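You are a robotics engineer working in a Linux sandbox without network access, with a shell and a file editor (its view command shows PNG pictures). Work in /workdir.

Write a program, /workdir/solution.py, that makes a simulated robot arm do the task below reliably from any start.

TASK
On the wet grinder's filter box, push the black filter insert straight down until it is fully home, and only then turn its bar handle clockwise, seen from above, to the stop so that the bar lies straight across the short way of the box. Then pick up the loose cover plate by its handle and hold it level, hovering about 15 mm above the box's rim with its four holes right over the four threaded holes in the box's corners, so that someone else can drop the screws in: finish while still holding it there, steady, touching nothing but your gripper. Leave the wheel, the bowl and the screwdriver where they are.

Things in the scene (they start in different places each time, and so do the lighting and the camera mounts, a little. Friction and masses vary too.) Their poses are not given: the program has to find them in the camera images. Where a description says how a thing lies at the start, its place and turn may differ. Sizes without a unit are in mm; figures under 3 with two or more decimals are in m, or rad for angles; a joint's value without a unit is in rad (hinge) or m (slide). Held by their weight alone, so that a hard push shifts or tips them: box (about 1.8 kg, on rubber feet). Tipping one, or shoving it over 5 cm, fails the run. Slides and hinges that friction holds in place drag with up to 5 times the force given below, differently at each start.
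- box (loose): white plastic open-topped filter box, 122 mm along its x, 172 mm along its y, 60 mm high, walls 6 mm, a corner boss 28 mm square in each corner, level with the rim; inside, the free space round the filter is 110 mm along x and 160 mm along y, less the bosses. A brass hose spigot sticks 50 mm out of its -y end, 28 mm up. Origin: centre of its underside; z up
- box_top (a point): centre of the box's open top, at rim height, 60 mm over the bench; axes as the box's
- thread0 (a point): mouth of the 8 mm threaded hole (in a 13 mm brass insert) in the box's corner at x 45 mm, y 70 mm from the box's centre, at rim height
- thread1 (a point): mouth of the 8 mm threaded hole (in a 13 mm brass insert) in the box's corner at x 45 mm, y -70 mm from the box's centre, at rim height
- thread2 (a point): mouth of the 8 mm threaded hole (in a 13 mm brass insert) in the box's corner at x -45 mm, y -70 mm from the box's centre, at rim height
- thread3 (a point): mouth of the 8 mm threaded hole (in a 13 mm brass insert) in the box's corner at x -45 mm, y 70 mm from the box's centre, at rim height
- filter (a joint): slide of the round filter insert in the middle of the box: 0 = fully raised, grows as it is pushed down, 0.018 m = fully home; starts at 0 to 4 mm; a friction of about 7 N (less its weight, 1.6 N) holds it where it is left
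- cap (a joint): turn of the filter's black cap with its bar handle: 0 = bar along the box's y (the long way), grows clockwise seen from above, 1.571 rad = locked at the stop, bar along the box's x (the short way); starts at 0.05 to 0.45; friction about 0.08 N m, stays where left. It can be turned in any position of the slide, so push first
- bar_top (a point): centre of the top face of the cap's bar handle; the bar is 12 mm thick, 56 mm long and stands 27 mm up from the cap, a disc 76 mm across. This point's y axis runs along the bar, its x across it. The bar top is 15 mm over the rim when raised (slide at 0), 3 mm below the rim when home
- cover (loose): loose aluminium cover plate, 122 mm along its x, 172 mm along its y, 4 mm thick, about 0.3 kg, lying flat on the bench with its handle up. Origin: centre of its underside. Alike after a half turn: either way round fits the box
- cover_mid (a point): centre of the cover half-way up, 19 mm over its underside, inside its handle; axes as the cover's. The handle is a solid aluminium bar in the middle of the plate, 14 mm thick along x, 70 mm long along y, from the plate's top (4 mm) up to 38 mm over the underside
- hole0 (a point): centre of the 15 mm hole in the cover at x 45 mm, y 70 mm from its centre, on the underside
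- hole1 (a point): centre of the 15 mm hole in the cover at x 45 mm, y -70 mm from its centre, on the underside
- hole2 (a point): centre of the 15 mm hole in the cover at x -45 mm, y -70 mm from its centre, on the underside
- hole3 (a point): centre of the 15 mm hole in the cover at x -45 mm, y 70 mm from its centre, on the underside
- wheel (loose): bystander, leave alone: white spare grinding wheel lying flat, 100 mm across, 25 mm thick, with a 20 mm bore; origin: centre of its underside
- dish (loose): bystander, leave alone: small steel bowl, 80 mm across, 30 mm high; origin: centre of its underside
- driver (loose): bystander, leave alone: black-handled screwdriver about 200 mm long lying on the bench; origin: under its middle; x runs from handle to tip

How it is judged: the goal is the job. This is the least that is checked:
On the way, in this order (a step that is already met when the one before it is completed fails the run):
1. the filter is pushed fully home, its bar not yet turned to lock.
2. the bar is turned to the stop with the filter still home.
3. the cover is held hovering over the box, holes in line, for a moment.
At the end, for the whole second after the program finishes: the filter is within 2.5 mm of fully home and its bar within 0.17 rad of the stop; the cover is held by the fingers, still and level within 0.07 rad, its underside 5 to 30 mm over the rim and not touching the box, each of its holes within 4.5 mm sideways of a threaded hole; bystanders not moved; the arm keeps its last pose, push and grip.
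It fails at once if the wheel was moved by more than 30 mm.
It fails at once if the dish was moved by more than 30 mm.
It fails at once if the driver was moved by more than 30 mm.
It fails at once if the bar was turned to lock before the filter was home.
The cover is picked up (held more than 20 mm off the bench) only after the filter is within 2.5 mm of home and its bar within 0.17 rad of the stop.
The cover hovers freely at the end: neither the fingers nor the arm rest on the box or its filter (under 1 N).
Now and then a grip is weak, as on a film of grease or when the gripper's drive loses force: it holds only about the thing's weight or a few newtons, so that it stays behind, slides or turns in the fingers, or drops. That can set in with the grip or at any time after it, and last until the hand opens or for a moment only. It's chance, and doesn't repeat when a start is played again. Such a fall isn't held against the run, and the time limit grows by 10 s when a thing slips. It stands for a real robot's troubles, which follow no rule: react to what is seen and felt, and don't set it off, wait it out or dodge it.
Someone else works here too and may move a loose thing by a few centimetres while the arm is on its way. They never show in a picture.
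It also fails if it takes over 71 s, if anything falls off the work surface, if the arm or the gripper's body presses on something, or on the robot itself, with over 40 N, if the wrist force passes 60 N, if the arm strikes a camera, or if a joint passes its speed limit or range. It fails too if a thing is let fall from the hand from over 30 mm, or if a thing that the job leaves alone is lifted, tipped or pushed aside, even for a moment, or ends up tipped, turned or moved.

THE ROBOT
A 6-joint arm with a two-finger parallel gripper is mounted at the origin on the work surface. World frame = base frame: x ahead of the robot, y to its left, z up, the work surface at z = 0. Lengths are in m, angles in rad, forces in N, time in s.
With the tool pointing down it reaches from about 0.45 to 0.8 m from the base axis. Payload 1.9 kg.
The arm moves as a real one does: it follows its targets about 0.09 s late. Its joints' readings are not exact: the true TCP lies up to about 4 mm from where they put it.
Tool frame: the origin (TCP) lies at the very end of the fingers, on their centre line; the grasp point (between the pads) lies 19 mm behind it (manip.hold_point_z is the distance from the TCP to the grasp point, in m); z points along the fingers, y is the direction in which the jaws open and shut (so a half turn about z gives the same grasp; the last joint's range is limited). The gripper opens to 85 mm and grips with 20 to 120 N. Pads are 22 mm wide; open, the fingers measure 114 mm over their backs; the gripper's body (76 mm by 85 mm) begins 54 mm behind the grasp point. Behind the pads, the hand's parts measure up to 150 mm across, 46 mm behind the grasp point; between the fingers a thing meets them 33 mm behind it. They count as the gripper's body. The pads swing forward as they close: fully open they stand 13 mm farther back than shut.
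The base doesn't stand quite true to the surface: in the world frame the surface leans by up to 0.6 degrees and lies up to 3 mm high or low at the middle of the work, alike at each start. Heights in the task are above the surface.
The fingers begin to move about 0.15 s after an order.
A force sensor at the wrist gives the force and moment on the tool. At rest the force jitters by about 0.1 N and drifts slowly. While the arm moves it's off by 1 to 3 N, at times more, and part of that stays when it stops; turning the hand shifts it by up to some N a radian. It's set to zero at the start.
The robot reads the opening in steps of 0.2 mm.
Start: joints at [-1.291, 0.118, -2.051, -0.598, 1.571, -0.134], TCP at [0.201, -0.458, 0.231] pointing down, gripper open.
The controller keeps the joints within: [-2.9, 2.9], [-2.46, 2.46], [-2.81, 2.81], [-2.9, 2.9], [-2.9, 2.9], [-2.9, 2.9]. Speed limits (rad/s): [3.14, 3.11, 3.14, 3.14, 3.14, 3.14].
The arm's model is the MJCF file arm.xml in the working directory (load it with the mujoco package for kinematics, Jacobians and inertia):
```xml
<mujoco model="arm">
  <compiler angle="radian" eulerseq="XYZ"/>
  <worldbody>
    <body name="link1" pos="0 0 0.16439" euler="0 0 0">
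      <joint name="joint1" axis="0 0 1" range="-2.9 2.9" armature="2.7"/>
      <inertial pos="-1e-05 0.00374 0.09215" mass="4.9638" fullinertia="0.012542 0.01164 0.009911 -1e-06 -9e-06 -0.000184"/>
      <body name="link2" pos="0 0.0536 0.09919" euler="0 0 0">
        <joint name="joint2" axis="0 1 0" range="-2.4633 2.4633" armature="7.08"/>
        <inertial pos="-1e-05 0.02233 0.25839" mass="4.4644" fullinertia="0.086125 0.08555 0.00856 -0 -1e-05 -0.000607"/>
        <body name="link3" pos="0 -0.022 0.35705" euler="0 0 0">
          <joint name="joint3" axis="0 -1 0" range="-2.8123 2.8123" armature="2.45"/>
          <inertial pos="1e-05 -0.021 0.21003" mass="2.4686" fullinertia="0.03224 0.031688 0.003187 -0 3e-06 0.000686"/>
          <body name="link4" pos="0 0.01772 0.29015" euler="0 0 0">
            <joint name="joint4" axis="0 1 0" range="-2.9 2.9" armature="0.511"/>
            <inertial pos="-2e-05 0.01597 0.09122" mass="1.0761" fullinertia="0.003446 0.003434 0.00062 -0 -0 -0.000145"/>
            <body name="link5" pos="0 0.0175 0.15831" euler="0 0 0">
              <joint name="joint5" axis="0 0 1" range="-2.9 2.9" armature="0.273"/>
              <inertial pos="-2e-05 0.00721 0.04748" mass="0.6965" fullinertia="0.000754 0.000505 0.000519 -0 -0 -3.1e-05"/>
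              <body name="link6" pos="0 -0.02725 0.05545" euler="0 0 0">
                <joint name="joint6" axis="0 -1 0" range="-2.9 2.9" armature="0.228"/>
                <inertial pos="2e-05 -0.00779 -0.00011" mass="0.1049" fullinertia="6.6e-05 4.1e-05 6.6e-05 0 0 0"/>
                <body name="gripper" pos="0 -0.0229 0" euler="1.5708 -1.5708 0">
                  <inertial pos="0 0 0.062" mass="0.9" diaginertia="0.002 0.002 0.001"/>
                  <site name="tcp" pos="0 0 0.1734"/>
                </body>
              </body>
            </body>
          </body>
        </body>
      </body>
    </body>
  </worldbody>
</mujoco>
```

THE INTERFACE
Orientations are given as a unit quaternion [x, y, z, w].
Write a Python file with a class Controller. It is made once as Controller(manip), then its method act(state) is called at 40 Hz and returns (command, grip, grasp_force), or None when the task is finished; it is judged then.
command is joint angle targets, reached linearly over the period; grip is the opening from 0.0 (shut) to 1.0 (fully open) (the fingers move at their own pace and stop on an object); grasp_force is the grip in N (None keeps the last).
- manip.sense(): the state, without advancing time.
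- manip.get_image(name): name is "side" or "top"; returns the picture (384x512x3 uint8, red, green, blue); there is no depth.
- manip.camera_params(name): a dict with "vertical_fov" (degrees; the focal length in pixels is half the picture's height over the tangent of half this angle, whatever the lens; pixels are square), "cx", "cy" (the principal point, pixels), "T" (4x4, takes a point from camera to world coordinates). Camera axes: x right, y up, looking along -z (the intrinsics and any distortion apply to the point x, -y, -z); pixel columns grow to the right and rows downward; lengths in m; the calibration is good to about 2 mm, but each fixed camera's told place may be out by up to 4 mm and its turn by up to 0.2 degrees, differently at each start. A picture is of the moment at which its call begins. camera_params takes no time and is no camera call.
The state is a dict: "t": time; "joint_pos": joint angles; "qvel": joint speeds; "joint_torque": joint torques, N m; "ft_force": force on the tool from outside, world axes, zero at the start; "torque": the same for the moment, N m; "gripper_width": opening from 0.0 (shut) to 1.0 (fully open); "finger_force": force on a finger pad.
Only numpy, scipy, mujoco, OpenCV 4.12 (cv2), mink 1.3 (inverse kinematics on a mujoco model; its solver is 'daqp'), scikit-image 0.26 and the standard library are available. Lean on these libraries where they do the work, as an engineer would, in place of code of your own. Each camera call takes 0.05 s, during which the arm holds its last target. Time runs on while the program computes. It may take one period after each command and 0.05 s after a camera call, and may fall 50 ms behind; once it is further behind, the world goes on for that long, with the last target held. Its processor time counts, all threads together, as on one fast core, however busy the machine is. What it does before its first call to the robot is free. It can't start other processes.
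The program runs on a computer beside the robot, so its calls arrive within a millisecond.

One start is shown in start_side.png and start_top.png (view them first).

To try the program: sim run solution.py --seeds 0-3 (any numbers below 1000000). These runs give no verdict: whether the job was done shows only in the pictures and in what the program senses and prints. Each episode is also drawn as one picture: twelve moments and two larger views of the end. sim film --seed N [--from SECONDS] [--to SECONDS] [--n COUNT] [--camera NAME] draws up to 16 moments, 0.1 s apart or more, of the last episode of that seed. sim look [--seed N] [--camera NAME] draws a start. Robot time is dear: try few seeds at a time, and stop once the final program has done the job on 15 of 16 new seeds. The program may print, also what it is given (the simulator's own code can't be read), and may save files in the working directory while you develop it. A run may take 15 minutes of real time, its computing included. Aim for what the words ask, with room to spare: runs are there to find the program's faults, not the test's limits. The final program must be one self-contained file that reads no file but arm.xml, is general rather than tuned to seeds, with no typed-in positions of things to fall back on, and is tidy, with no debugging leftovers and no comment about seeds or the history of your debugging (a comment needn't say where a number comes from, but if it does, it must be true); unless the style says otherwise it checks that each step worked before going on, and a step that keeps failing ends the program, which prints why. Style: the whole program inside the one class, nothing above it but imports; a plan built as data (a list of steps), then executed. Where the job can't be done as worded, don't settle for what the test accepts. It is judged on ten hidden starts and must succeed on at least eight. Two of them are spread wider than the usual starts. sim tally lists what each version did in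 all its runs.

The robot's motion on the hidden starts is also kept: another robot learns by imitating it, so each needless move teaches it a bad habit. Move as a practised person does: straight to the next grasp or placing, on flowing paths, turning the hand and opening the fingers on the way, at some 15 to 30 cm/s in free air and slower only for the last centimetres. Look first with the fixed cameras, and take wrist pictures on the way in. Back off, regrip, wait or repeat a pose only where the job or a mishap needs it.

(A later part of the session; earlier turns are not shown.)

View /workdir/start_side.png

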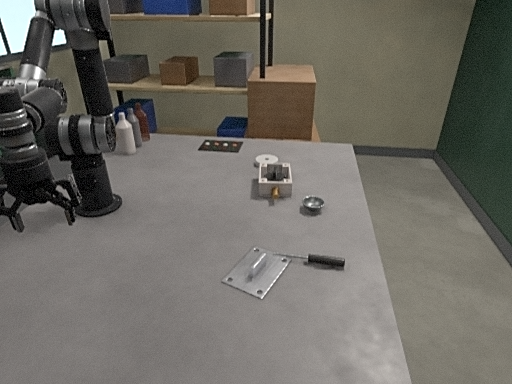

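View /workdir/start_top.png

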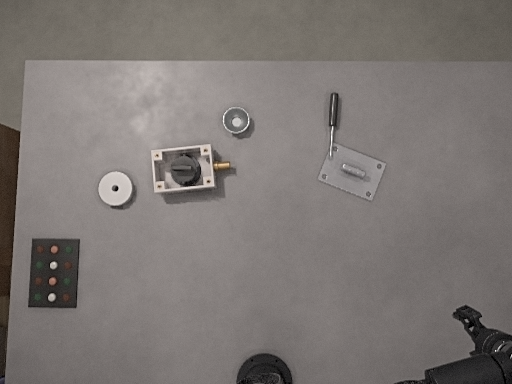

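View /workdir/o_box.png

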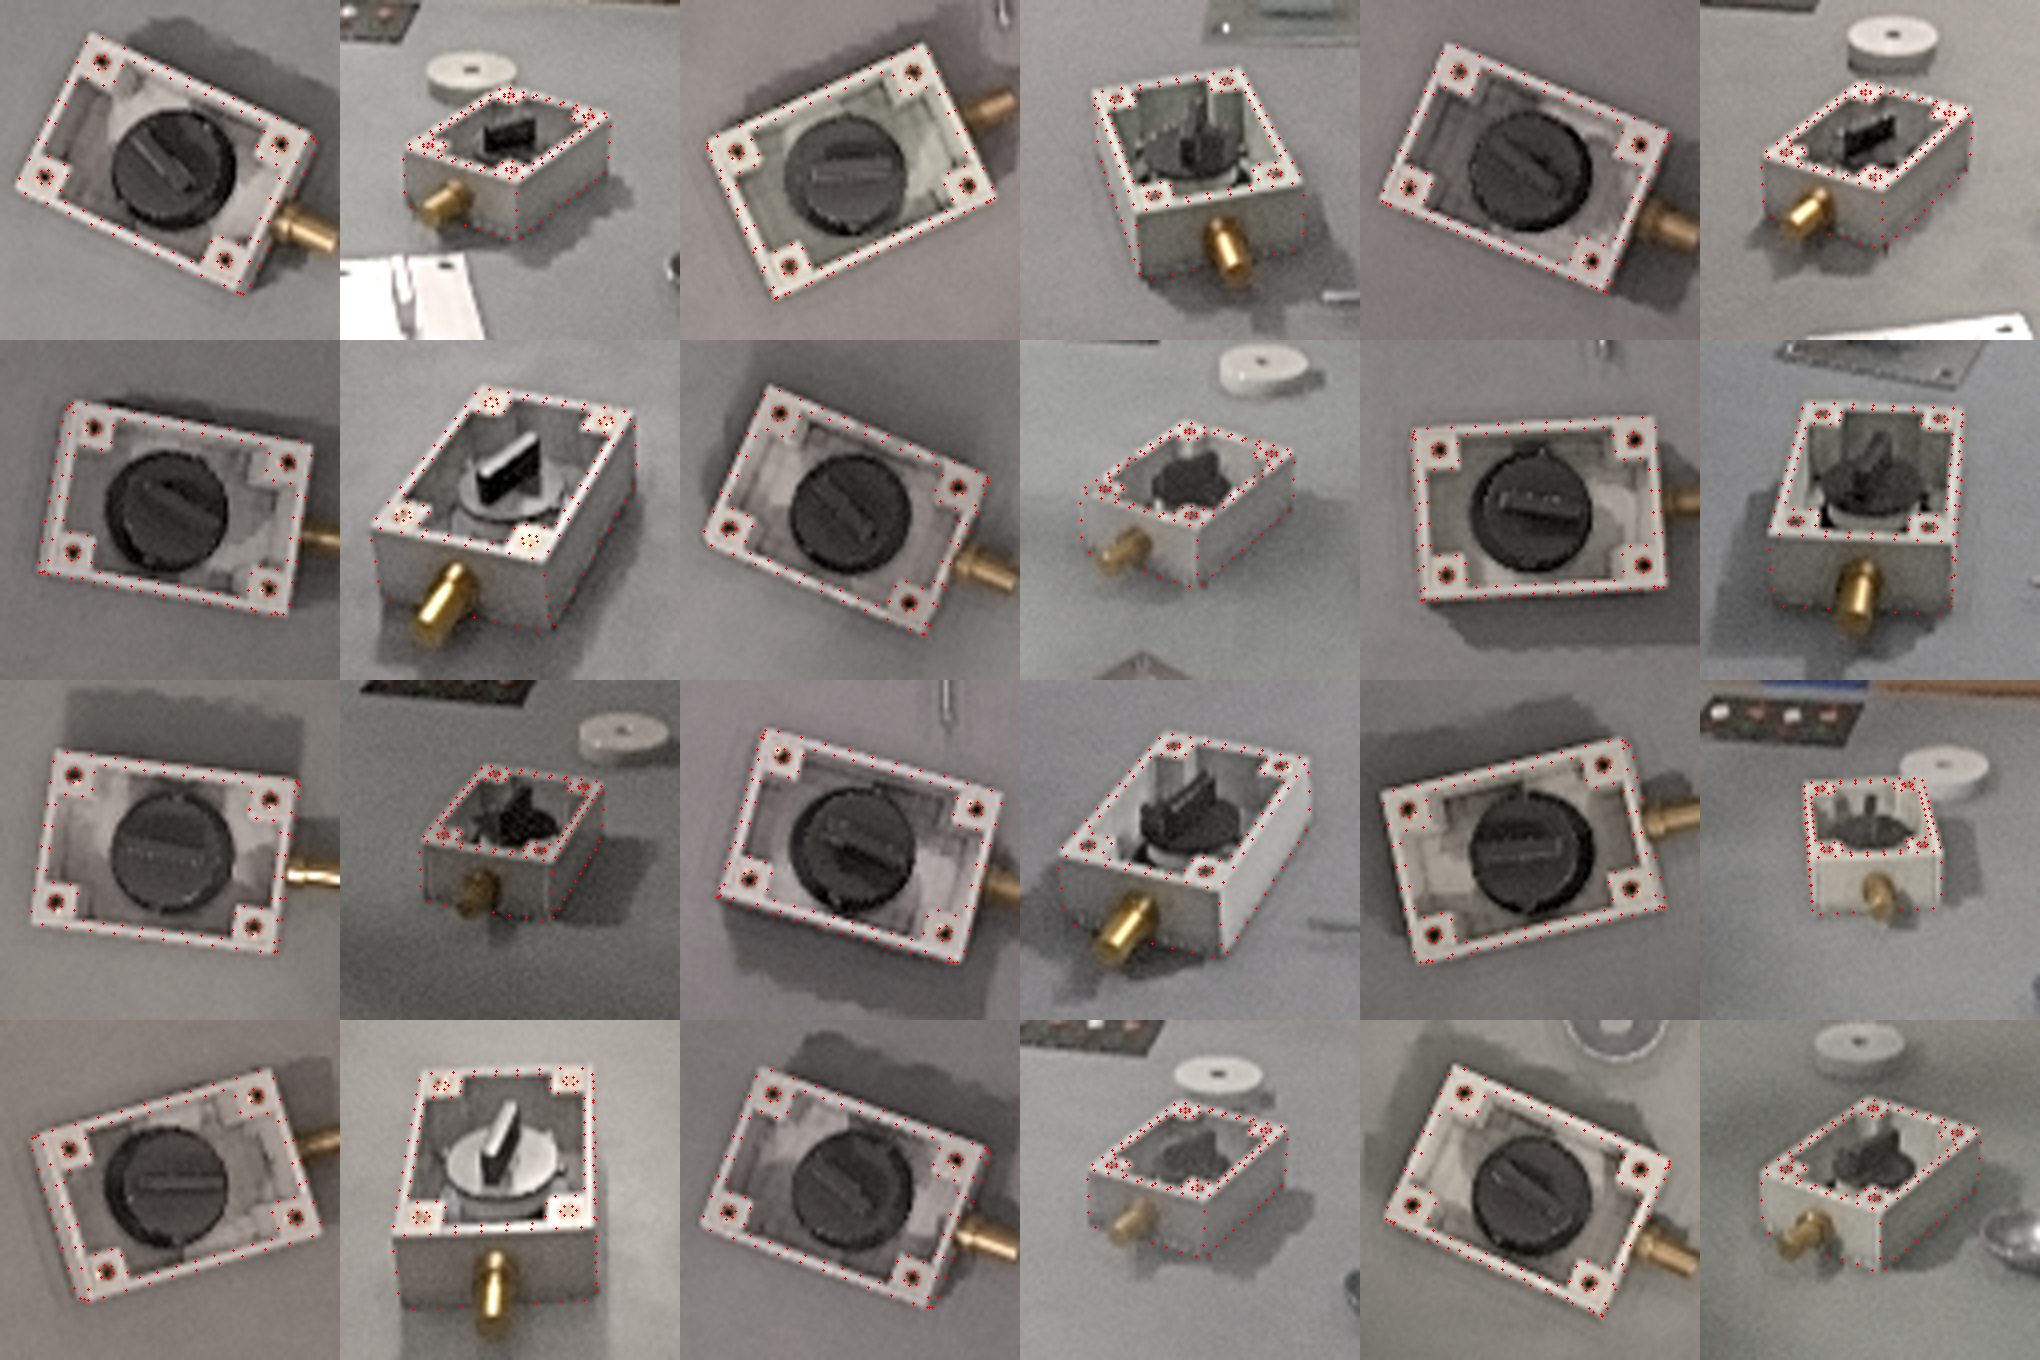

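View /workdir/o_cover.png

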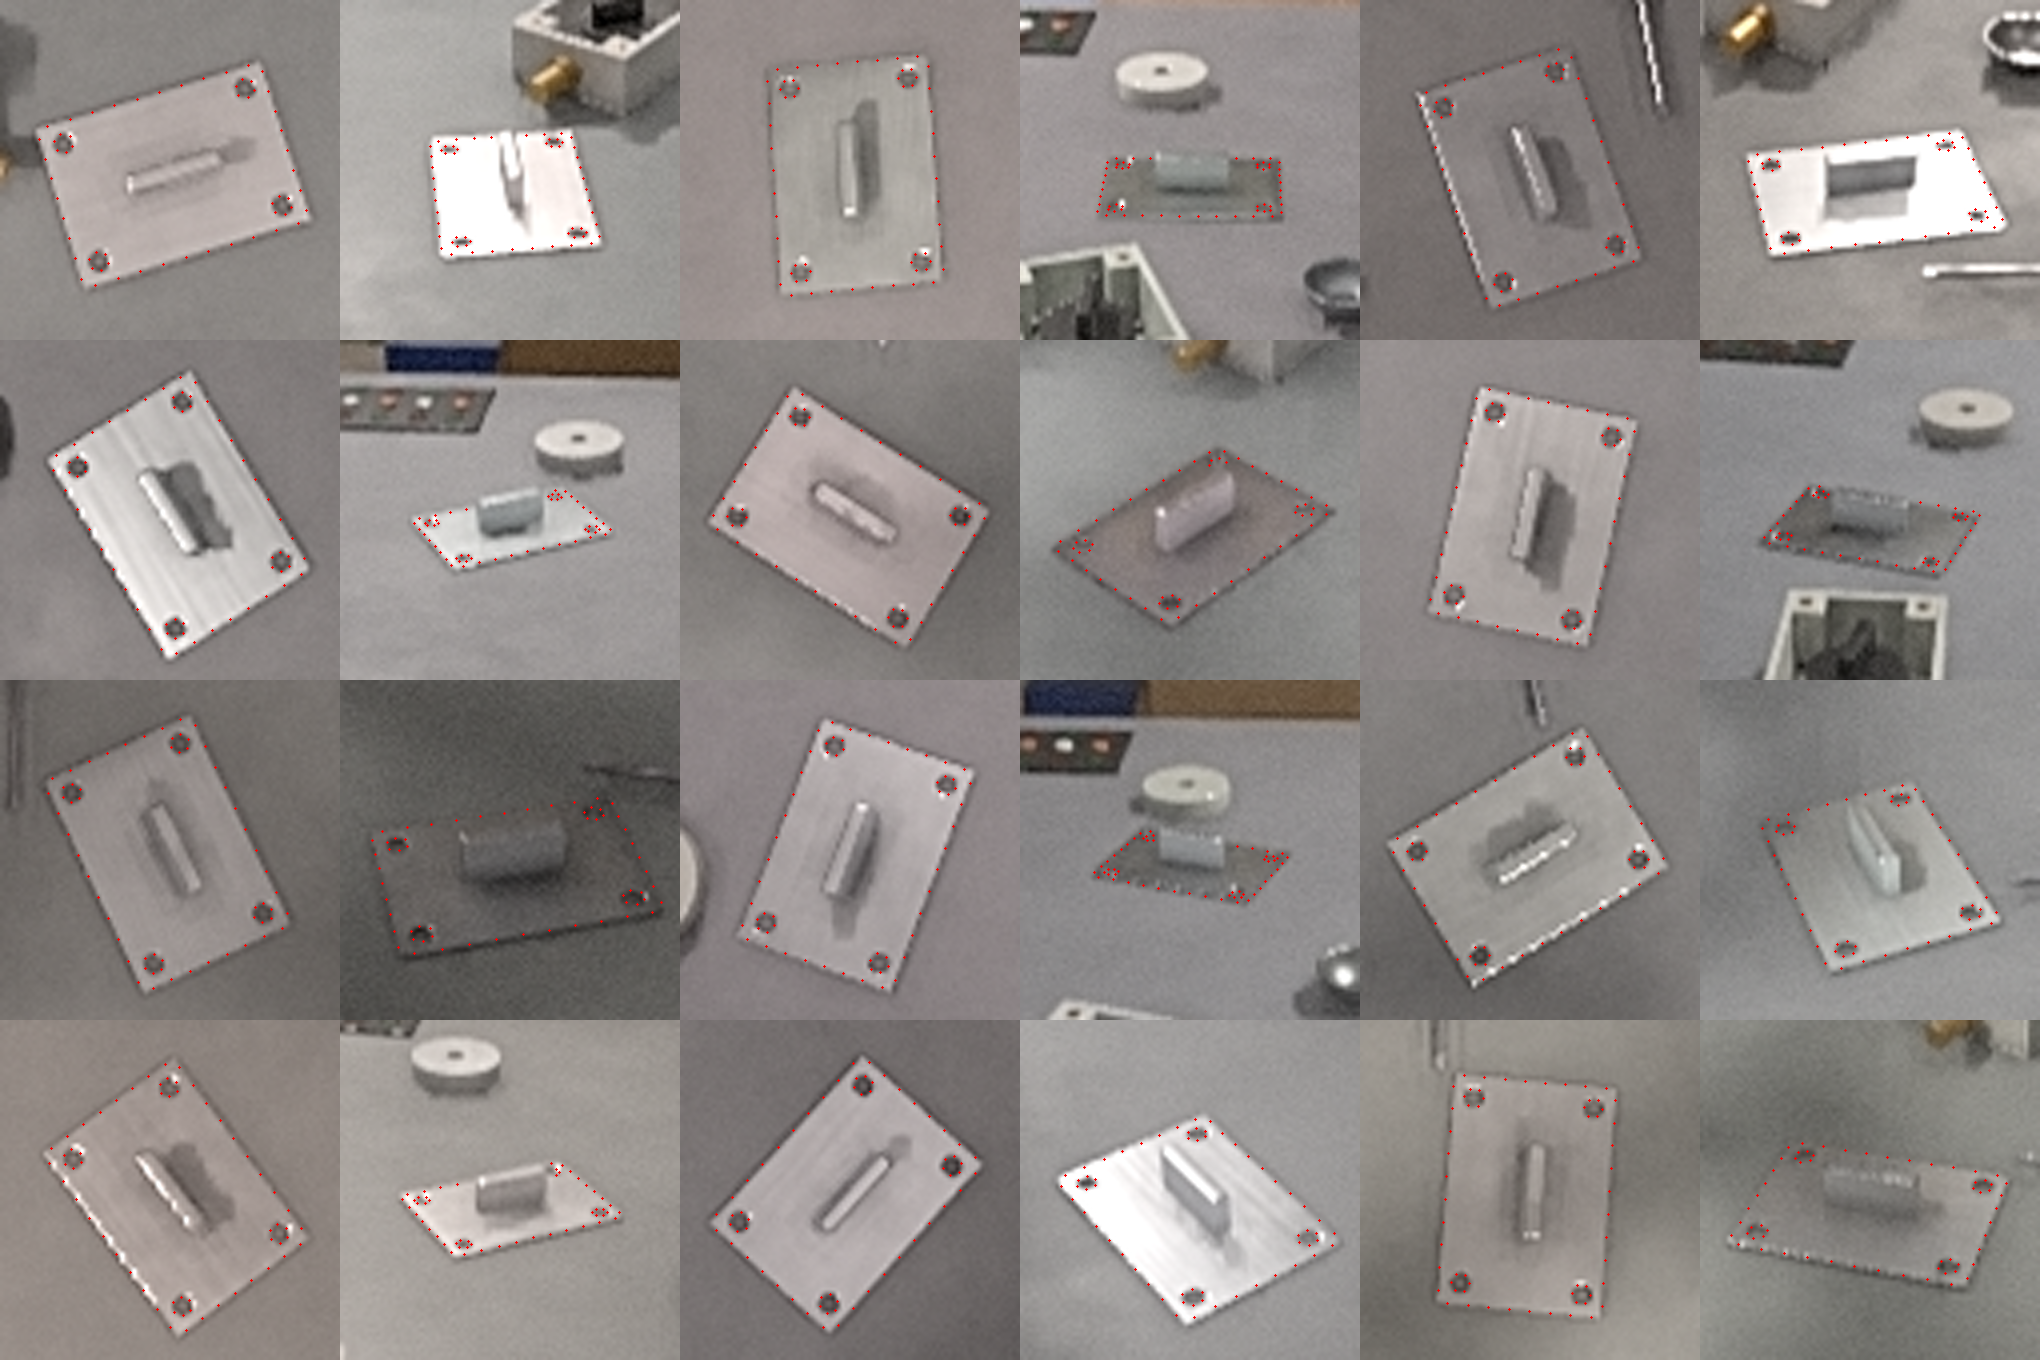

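```bash
cd /workdir; cp solution.py vis.py; cat > exp_tail.py <<'E'

    def _hand(self, joints):
        self.arm.update(joints)
        frame = self.arm.get_transform_frame_to_world("tcp", "site")
        axes = frame.rotation().as_matrix()
        return np.array([*frame.translation(), joints[0] - joints[5], axes[1, 2], -axes[0, 2]])

    def _stroke(self, delta, cruise, ramp=RAMP, delay=0.0):
        self.strokes.append((np.array(delta, float), self.clock + delay, max(cruise, ramp), ramp))
        return delay + max(cruise, ramp)

    def _target(self):
        pose = self.base.copy()
        for delta, start, cruise, ramp in self.strokes:
            u = np.maximum(np.array([self.clock - start, self.clock - start - cruise]) / ramp, 0)
            area = np.where(u < 1, u ** 3 - u ** 4 / 2, u - 0.5)
            pose += delta * ramp * (area[0] - area[1]) / cruise
        return pose
    def _goal(self): return self.base + sum(s[0] for s in self.strokes)
    def _left(self): return max((s + c + r - self.clock for _, s, c, r in self.strokes), default=0.0)
    def _halt(self): self.base, self.strokes = self._target(), []
    def _until(self, left=0.0):
        while self._left() > left: yield
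    def _wait(self,t):
        for _ in range(round(t/self.DT)): yield
    def _travel(self, goal, clear=0.0):
        delta = goal - self._goal(); delay=0
        rise = clear - self._goal()[2]
        if rise > 0:
            delay = self._stroke([0,0,rise,0,0,0], rise/0.2); delta[2]-=rise
        self._stroke(delta, max(np.linalg.norm(delta[:3])/self.SPEED, abs(delta[3])/self.TURN_SPEED), delay=delay)
    def _look(self):
        views=[]
        for c in self.CAMERAS:
            q=self.manip.sense()["joint_pos"]; im=self.manip.get_image(c)
            views.append(dict(camera=c,joints=q,image=np.log(im.astype('f4').mean(2)+20),raw=im,t=self.state['t'],tag=self.tag))
            yield
        self.V.append([{k:v for k,v in w.items() if k!='image'} for w in views])
        return views
    def _job(self):
        self.tag='start'
        V=yield from self._look()
        for name in('box','cover'):
            p,s=yield from self._search(name,V[:1],[.56,0,0],[.2,.4],np.arange(-1.57,1.57,.1))
            q,sh,sup,sd=yield from self._fit(name,V,p,[.01,.01,.003,.1,.004,.004],1.3 if name=='box' else .4)
            self.things[name]=q;print(name,q.round(4),sup,self.state['t'])
            if name=='box':
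                for n,s_ in zip(self.CAMERAS,sh):self.pixel_shift[n]+=s_
        box=self.things['box'];turn=self._bar_turn(V,box);print(turn)
        self.gap=self.APPROACH_GAP
        self._travel(np.array([*box[:2],.105,box[3]-turn+np.pi/2,0,0]))
        self.tag='appr'
        yield from self._until(1.2); yield from self._look()
        yield from self._until(0.4); V=yield from self._look()
        q,sh,sup,sd=yield from self._fit('box',V,box,[.01,.01,.001,.1,.001,.001],.2);print(q.round(4),sup)
        if sup<.5: return
        self.tag='down'
        self._stroke([0,0,-.045,0,0,0],.5);yield from self._until(.2)
        f0=self.state['ft_force'].copy()
        self.tag='push'
        while self.state['ft_force'][2]-f0[2]<40 and self.base[2]>-1 and self._target()[2]>.0:
            self.base[2]-=.012*self.DT;yield
        self.tag='ease'
        self._stroke([0,0,.007,0,0,0],.2,.2);yield from self._until();yield from self._wait(.3)
        self.tag='close';self.gap=0
        yield from self._wait(1.2)
        self.tag='turn'
        self._stroke([0,0,0,-(1.571-turn)+.12,0,0],1.2);yield from self._until()
        self.tag='stop';t0=self.state['torque'][2]
        for _ in range(60):
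            if self.state['torque'][2]-t0>.5:break
            self.base[3]-=.2*self.DT;yield
        self.tag='open';print('yaw',self._hand(self.state['joint_pos']).round(4),box[3])
        self.gap=self.APPROACH_GAP;yield from self._wait(.5)
        cov=self.things['cover'];y0=self._goal()[3]
        yaw=cov[3]+np.pi/2;yaw-=np.pi*round((yaw-y0)/np.pi)
        self.tag='tocover'
        self._travel(np.array([*cov[:2],.08,yaw,0,0]),.095)
        yield from self._until(1.0); yield from self._look()
        yield from self._until(0.4); V=yield from self._look()
        q,sh,sup,sd=yield from self._fit('cover',V,cov,[.01,.01,.001,.1,.001,.001],.2);print(q.round(4),sup)
        if sup<.5: return
        self._stroke([0,0,-.066,0,0,0],.6);yield from self._until(.1)
        self.tag='grip';self.gap=0;yield from self._wait(.9)
        y2=box[3]+np.pi/2;y2-=np.pi*round((y2-yaw)/np.pi)
        self.tag='carry'
        self._travel(np.array([*box[:2],.104,y2,0,0]),.104)
        yield from self._wait(.6); yield from self._look()
        yield from self._until(0.4); V=yield from self._look()
        self._stroke([0,0,-.015,0,0,0],.3);yield from self._until();yield from self._wait(.3)
        self.tag='end'
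        for _ in range(3): yield from self._look()

    def act(self, state):
        self.state=state
        if not hasattr(self,'job'):
            self.q=np.array(state['joint_pos']);self.base=self._hand(self.q);self.strokes=[];self.clock=0.;self.gap=self.JAW;self.job=self._job();self.L=[];self.V=[]
        if next(self.job,'done')=='done':
            import pickle,time
            pickle.dump(dict(L=self.L,V=self.V,cams=self.cameras,things=self.things,shift=self.pixel_shift),open('data/e_%d.pkl'%time.time_ns(),'wb'));return None
        self.clock+=self.DT
        pose=self._target()
        R=(self._rotation(pose)*Rotation.from_rotvec([np.pi,0,0])).as_matrix()
        self.L.append(dict(state,tag=self.tag,target=pose,hand=self._hand(state['joint_pos'])))
        self.ik_task.set_target(mink.SE3.from_rotation_and_translation(mink.SO3.from_matrix(R),pose[:3]))
        self.arm.update(self.q)
        for _ in range(3):
            self.arm.integrate_inplace(mink.solve_ik(self.arm,[self.ik_task],self.DT,'daqp',1e-6,limits=self.ik_limits),self.DT)
        self.q=self.arm.q
        return self.q,self.gap/self.JAW,self.GRIP_FORCE
E
cat vis.py exp_tail.py > exp.py; sim run exp.py --seeds 0-2
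cat > plot.py <<'E'
import pickle,sys,numpy as np,cv2
def plot(f,out,t0=0,t1=99):
    L=[l for l in pickle.load(open(f,'rb'))['L'] if t0<=l['t']<=t1];A=lambda k:np.array([l[k] for l in L]);t=A('t')
    P=[('F',A('ft_force')),('T',A('torque')),('z',np.c_[A('target')[:,2],A('hand')[:,2]]*1e3),('tgt-hand',np.clip((A('target')-A('hand'))[:,:3]*1e3,-8,8)),('w,ff',np.c_[A('gripper_width')*85,A('finger_force')]),('v',np.c_[np.linalg.norm(np.gradient(A('hand')[:,:3],t,axis=0),axis=1),np.abs(np.gradient(A('hand')[:,3],t))/5])]
    W,H=1600,200;im=np.full((H*len(P),W,3),255,np.uint8);X=60+(t-t[0])/(t[-1]-t[0])*(W-70)
    for i,(n,y) in enumerate(P):
        lo,hi=y.min(),y.max()+1e-9;Y=lambda v:i*H+H-10-(v-lo)/(hi-lo)*(H-20)
        for v in np.linspace(lo,hi,5): cv2.line(im,(60,int(Y(v))),(W,int(Y(v))),(225,)*3);cv2.putText(im,'%.3g'%v,(0,int(Y(v))+4),0,.4,(0,0,0))
        cv2.putText(im,n,(70,i*H+25),0,.6,(0,0,0))
        for c,col in zip(y.T,[(0,0,255),(0,160,0),(255,0,0)]): cv2.polylines(im,[np.c_[X,Y(c)].astype(np.int32)],False,col,1,cv2.LINE_AA)
    for j in range(1,len(L)):
        if L[j]['tag']!=L[j-1]['tag']: cv2.line(im,(int(X[j]),0),(int(X[j]),9999),(180,)*3);cv2.putText(im,'%s %.1f'%(L[j]['tag'],t[j]),(int(X[j]),12+j%4*12),0,.4,(0,0,0))
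    cv2.imwrite(out,im)
if __name__=='__main__': plot(sys.argv[1],sys.argv[2],*map(float,sys.argv[3:]))
E
i=0; for f in data/e_*; do python plot.py $f pl$i.png; i=$((i+1)); done
```

```text
seed 0: ran (20.17 s)
  peaks (forces smoothed over 0.04 s; joint_speed as a share of its limit): {'wrist_N': 51.06, 'joint_speed': 0.42}
  printed:
    box [ 5.745e-01  2.062e-01  1.300e-03 -4.384e-01  1.000e-03 -1.000e-04] 0.6201407862452885 0.5
    cover [ 0.517  -0.0355 -0.001   0.2899  0.0026  0.0009] 0.7996690474603418 0.85
    0.37
    [ 5.745e-01  2.064e-01  1.300e-03 -4.398e-01  1.000e-03 -1.000e-04] 0.5807305046380906
    yaw [ 0.5746  0.2064  0.0346 -0.462  -0.0012 -0.0014] -0.43838688308039686
    [ 0.5171 -0.0357 -0.0011  0.2894  0.0028  0.001 ] 0.7721760341809055
seed 1: ran (20.6 s)
  peaks (forces smoothed over 0.04 s; joint_speed as a share of its limit): {'wrist_N': 51.07, 'joint_speed': 0.31}
  printed:
    box [ 0.5242 -0.0861 -0.0015  0.4046  0.0021  0.0012] 0.7218880900985211 0.5
    cover [ 5.685e-01  2.310e-01  6.000e-04 -1.500e+00 -4.000e-04  1.000e-04] 0.6251305489389067 0.85
    0.34
    [ 0.5243 -0.0861 -0.0017  0.4046  0.0022  0.0012] 0.6956495024195992
    yaw [ 5.242e-01 -8.580e-02  3.260e-02  2.412e-01 -2.000e-04 -2.000e-04] 0.4045624249935671
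    [ 5.6860e-01  2.3010e-01  1.0000e-03 -1.5023e+00 -4.0000e-04  1.0000e-04] 0.6012186626555658
seed 2: ran (15.05 s)
  peaks (forces smoothed over 0.04 s; joint_speed as a share of its limit): {'wrist_N': 49.52, 'joint_speed': 0.38}; upsets: ['cover was moved 19 mm at 13.1 s']
  printed:
    box [ 5.328e-01  1.487e-01  1.000e-03 -3.679e-01  1.900e-03 -2.000e-04] 0.6509721975305117 0.5
    cover [ 6.2110e-01 -1.2560e-01 -7.0000e-04 -1.2362e+00  2.2000e-03 -1.0000e-04] 0.7709085588725917 0.85
    0.25
    [ 5.330e-01  1.486e-01  1.000e-03 -3.665e-01  1.900e-03 -2.000e-04] 0.6757530815816797
    yaw [ 5.324e-01  1.484e-01  3.480e-02 -3.914e-01 -2.300e-03  3.000e-04] -0.36787516062476433
    [ 6.3270e-01 -1.3540e-01 -1.0000e-03 -1.2476e+00  2.4000e-03 -0.0000e+00] 0.49409804195607565
seed 0 drawn, picture: /workdir/pics/film_15_0.png
seed 1 drawn, picture: /workdir/pics/film_15_1.png
seed 2 drawn, picture: /workdir/pics/film_15_2.png
3 run
```

View /workdir/pics/film_15_0.png

View /workdir/pl1.png

View /workdir/pl2.png

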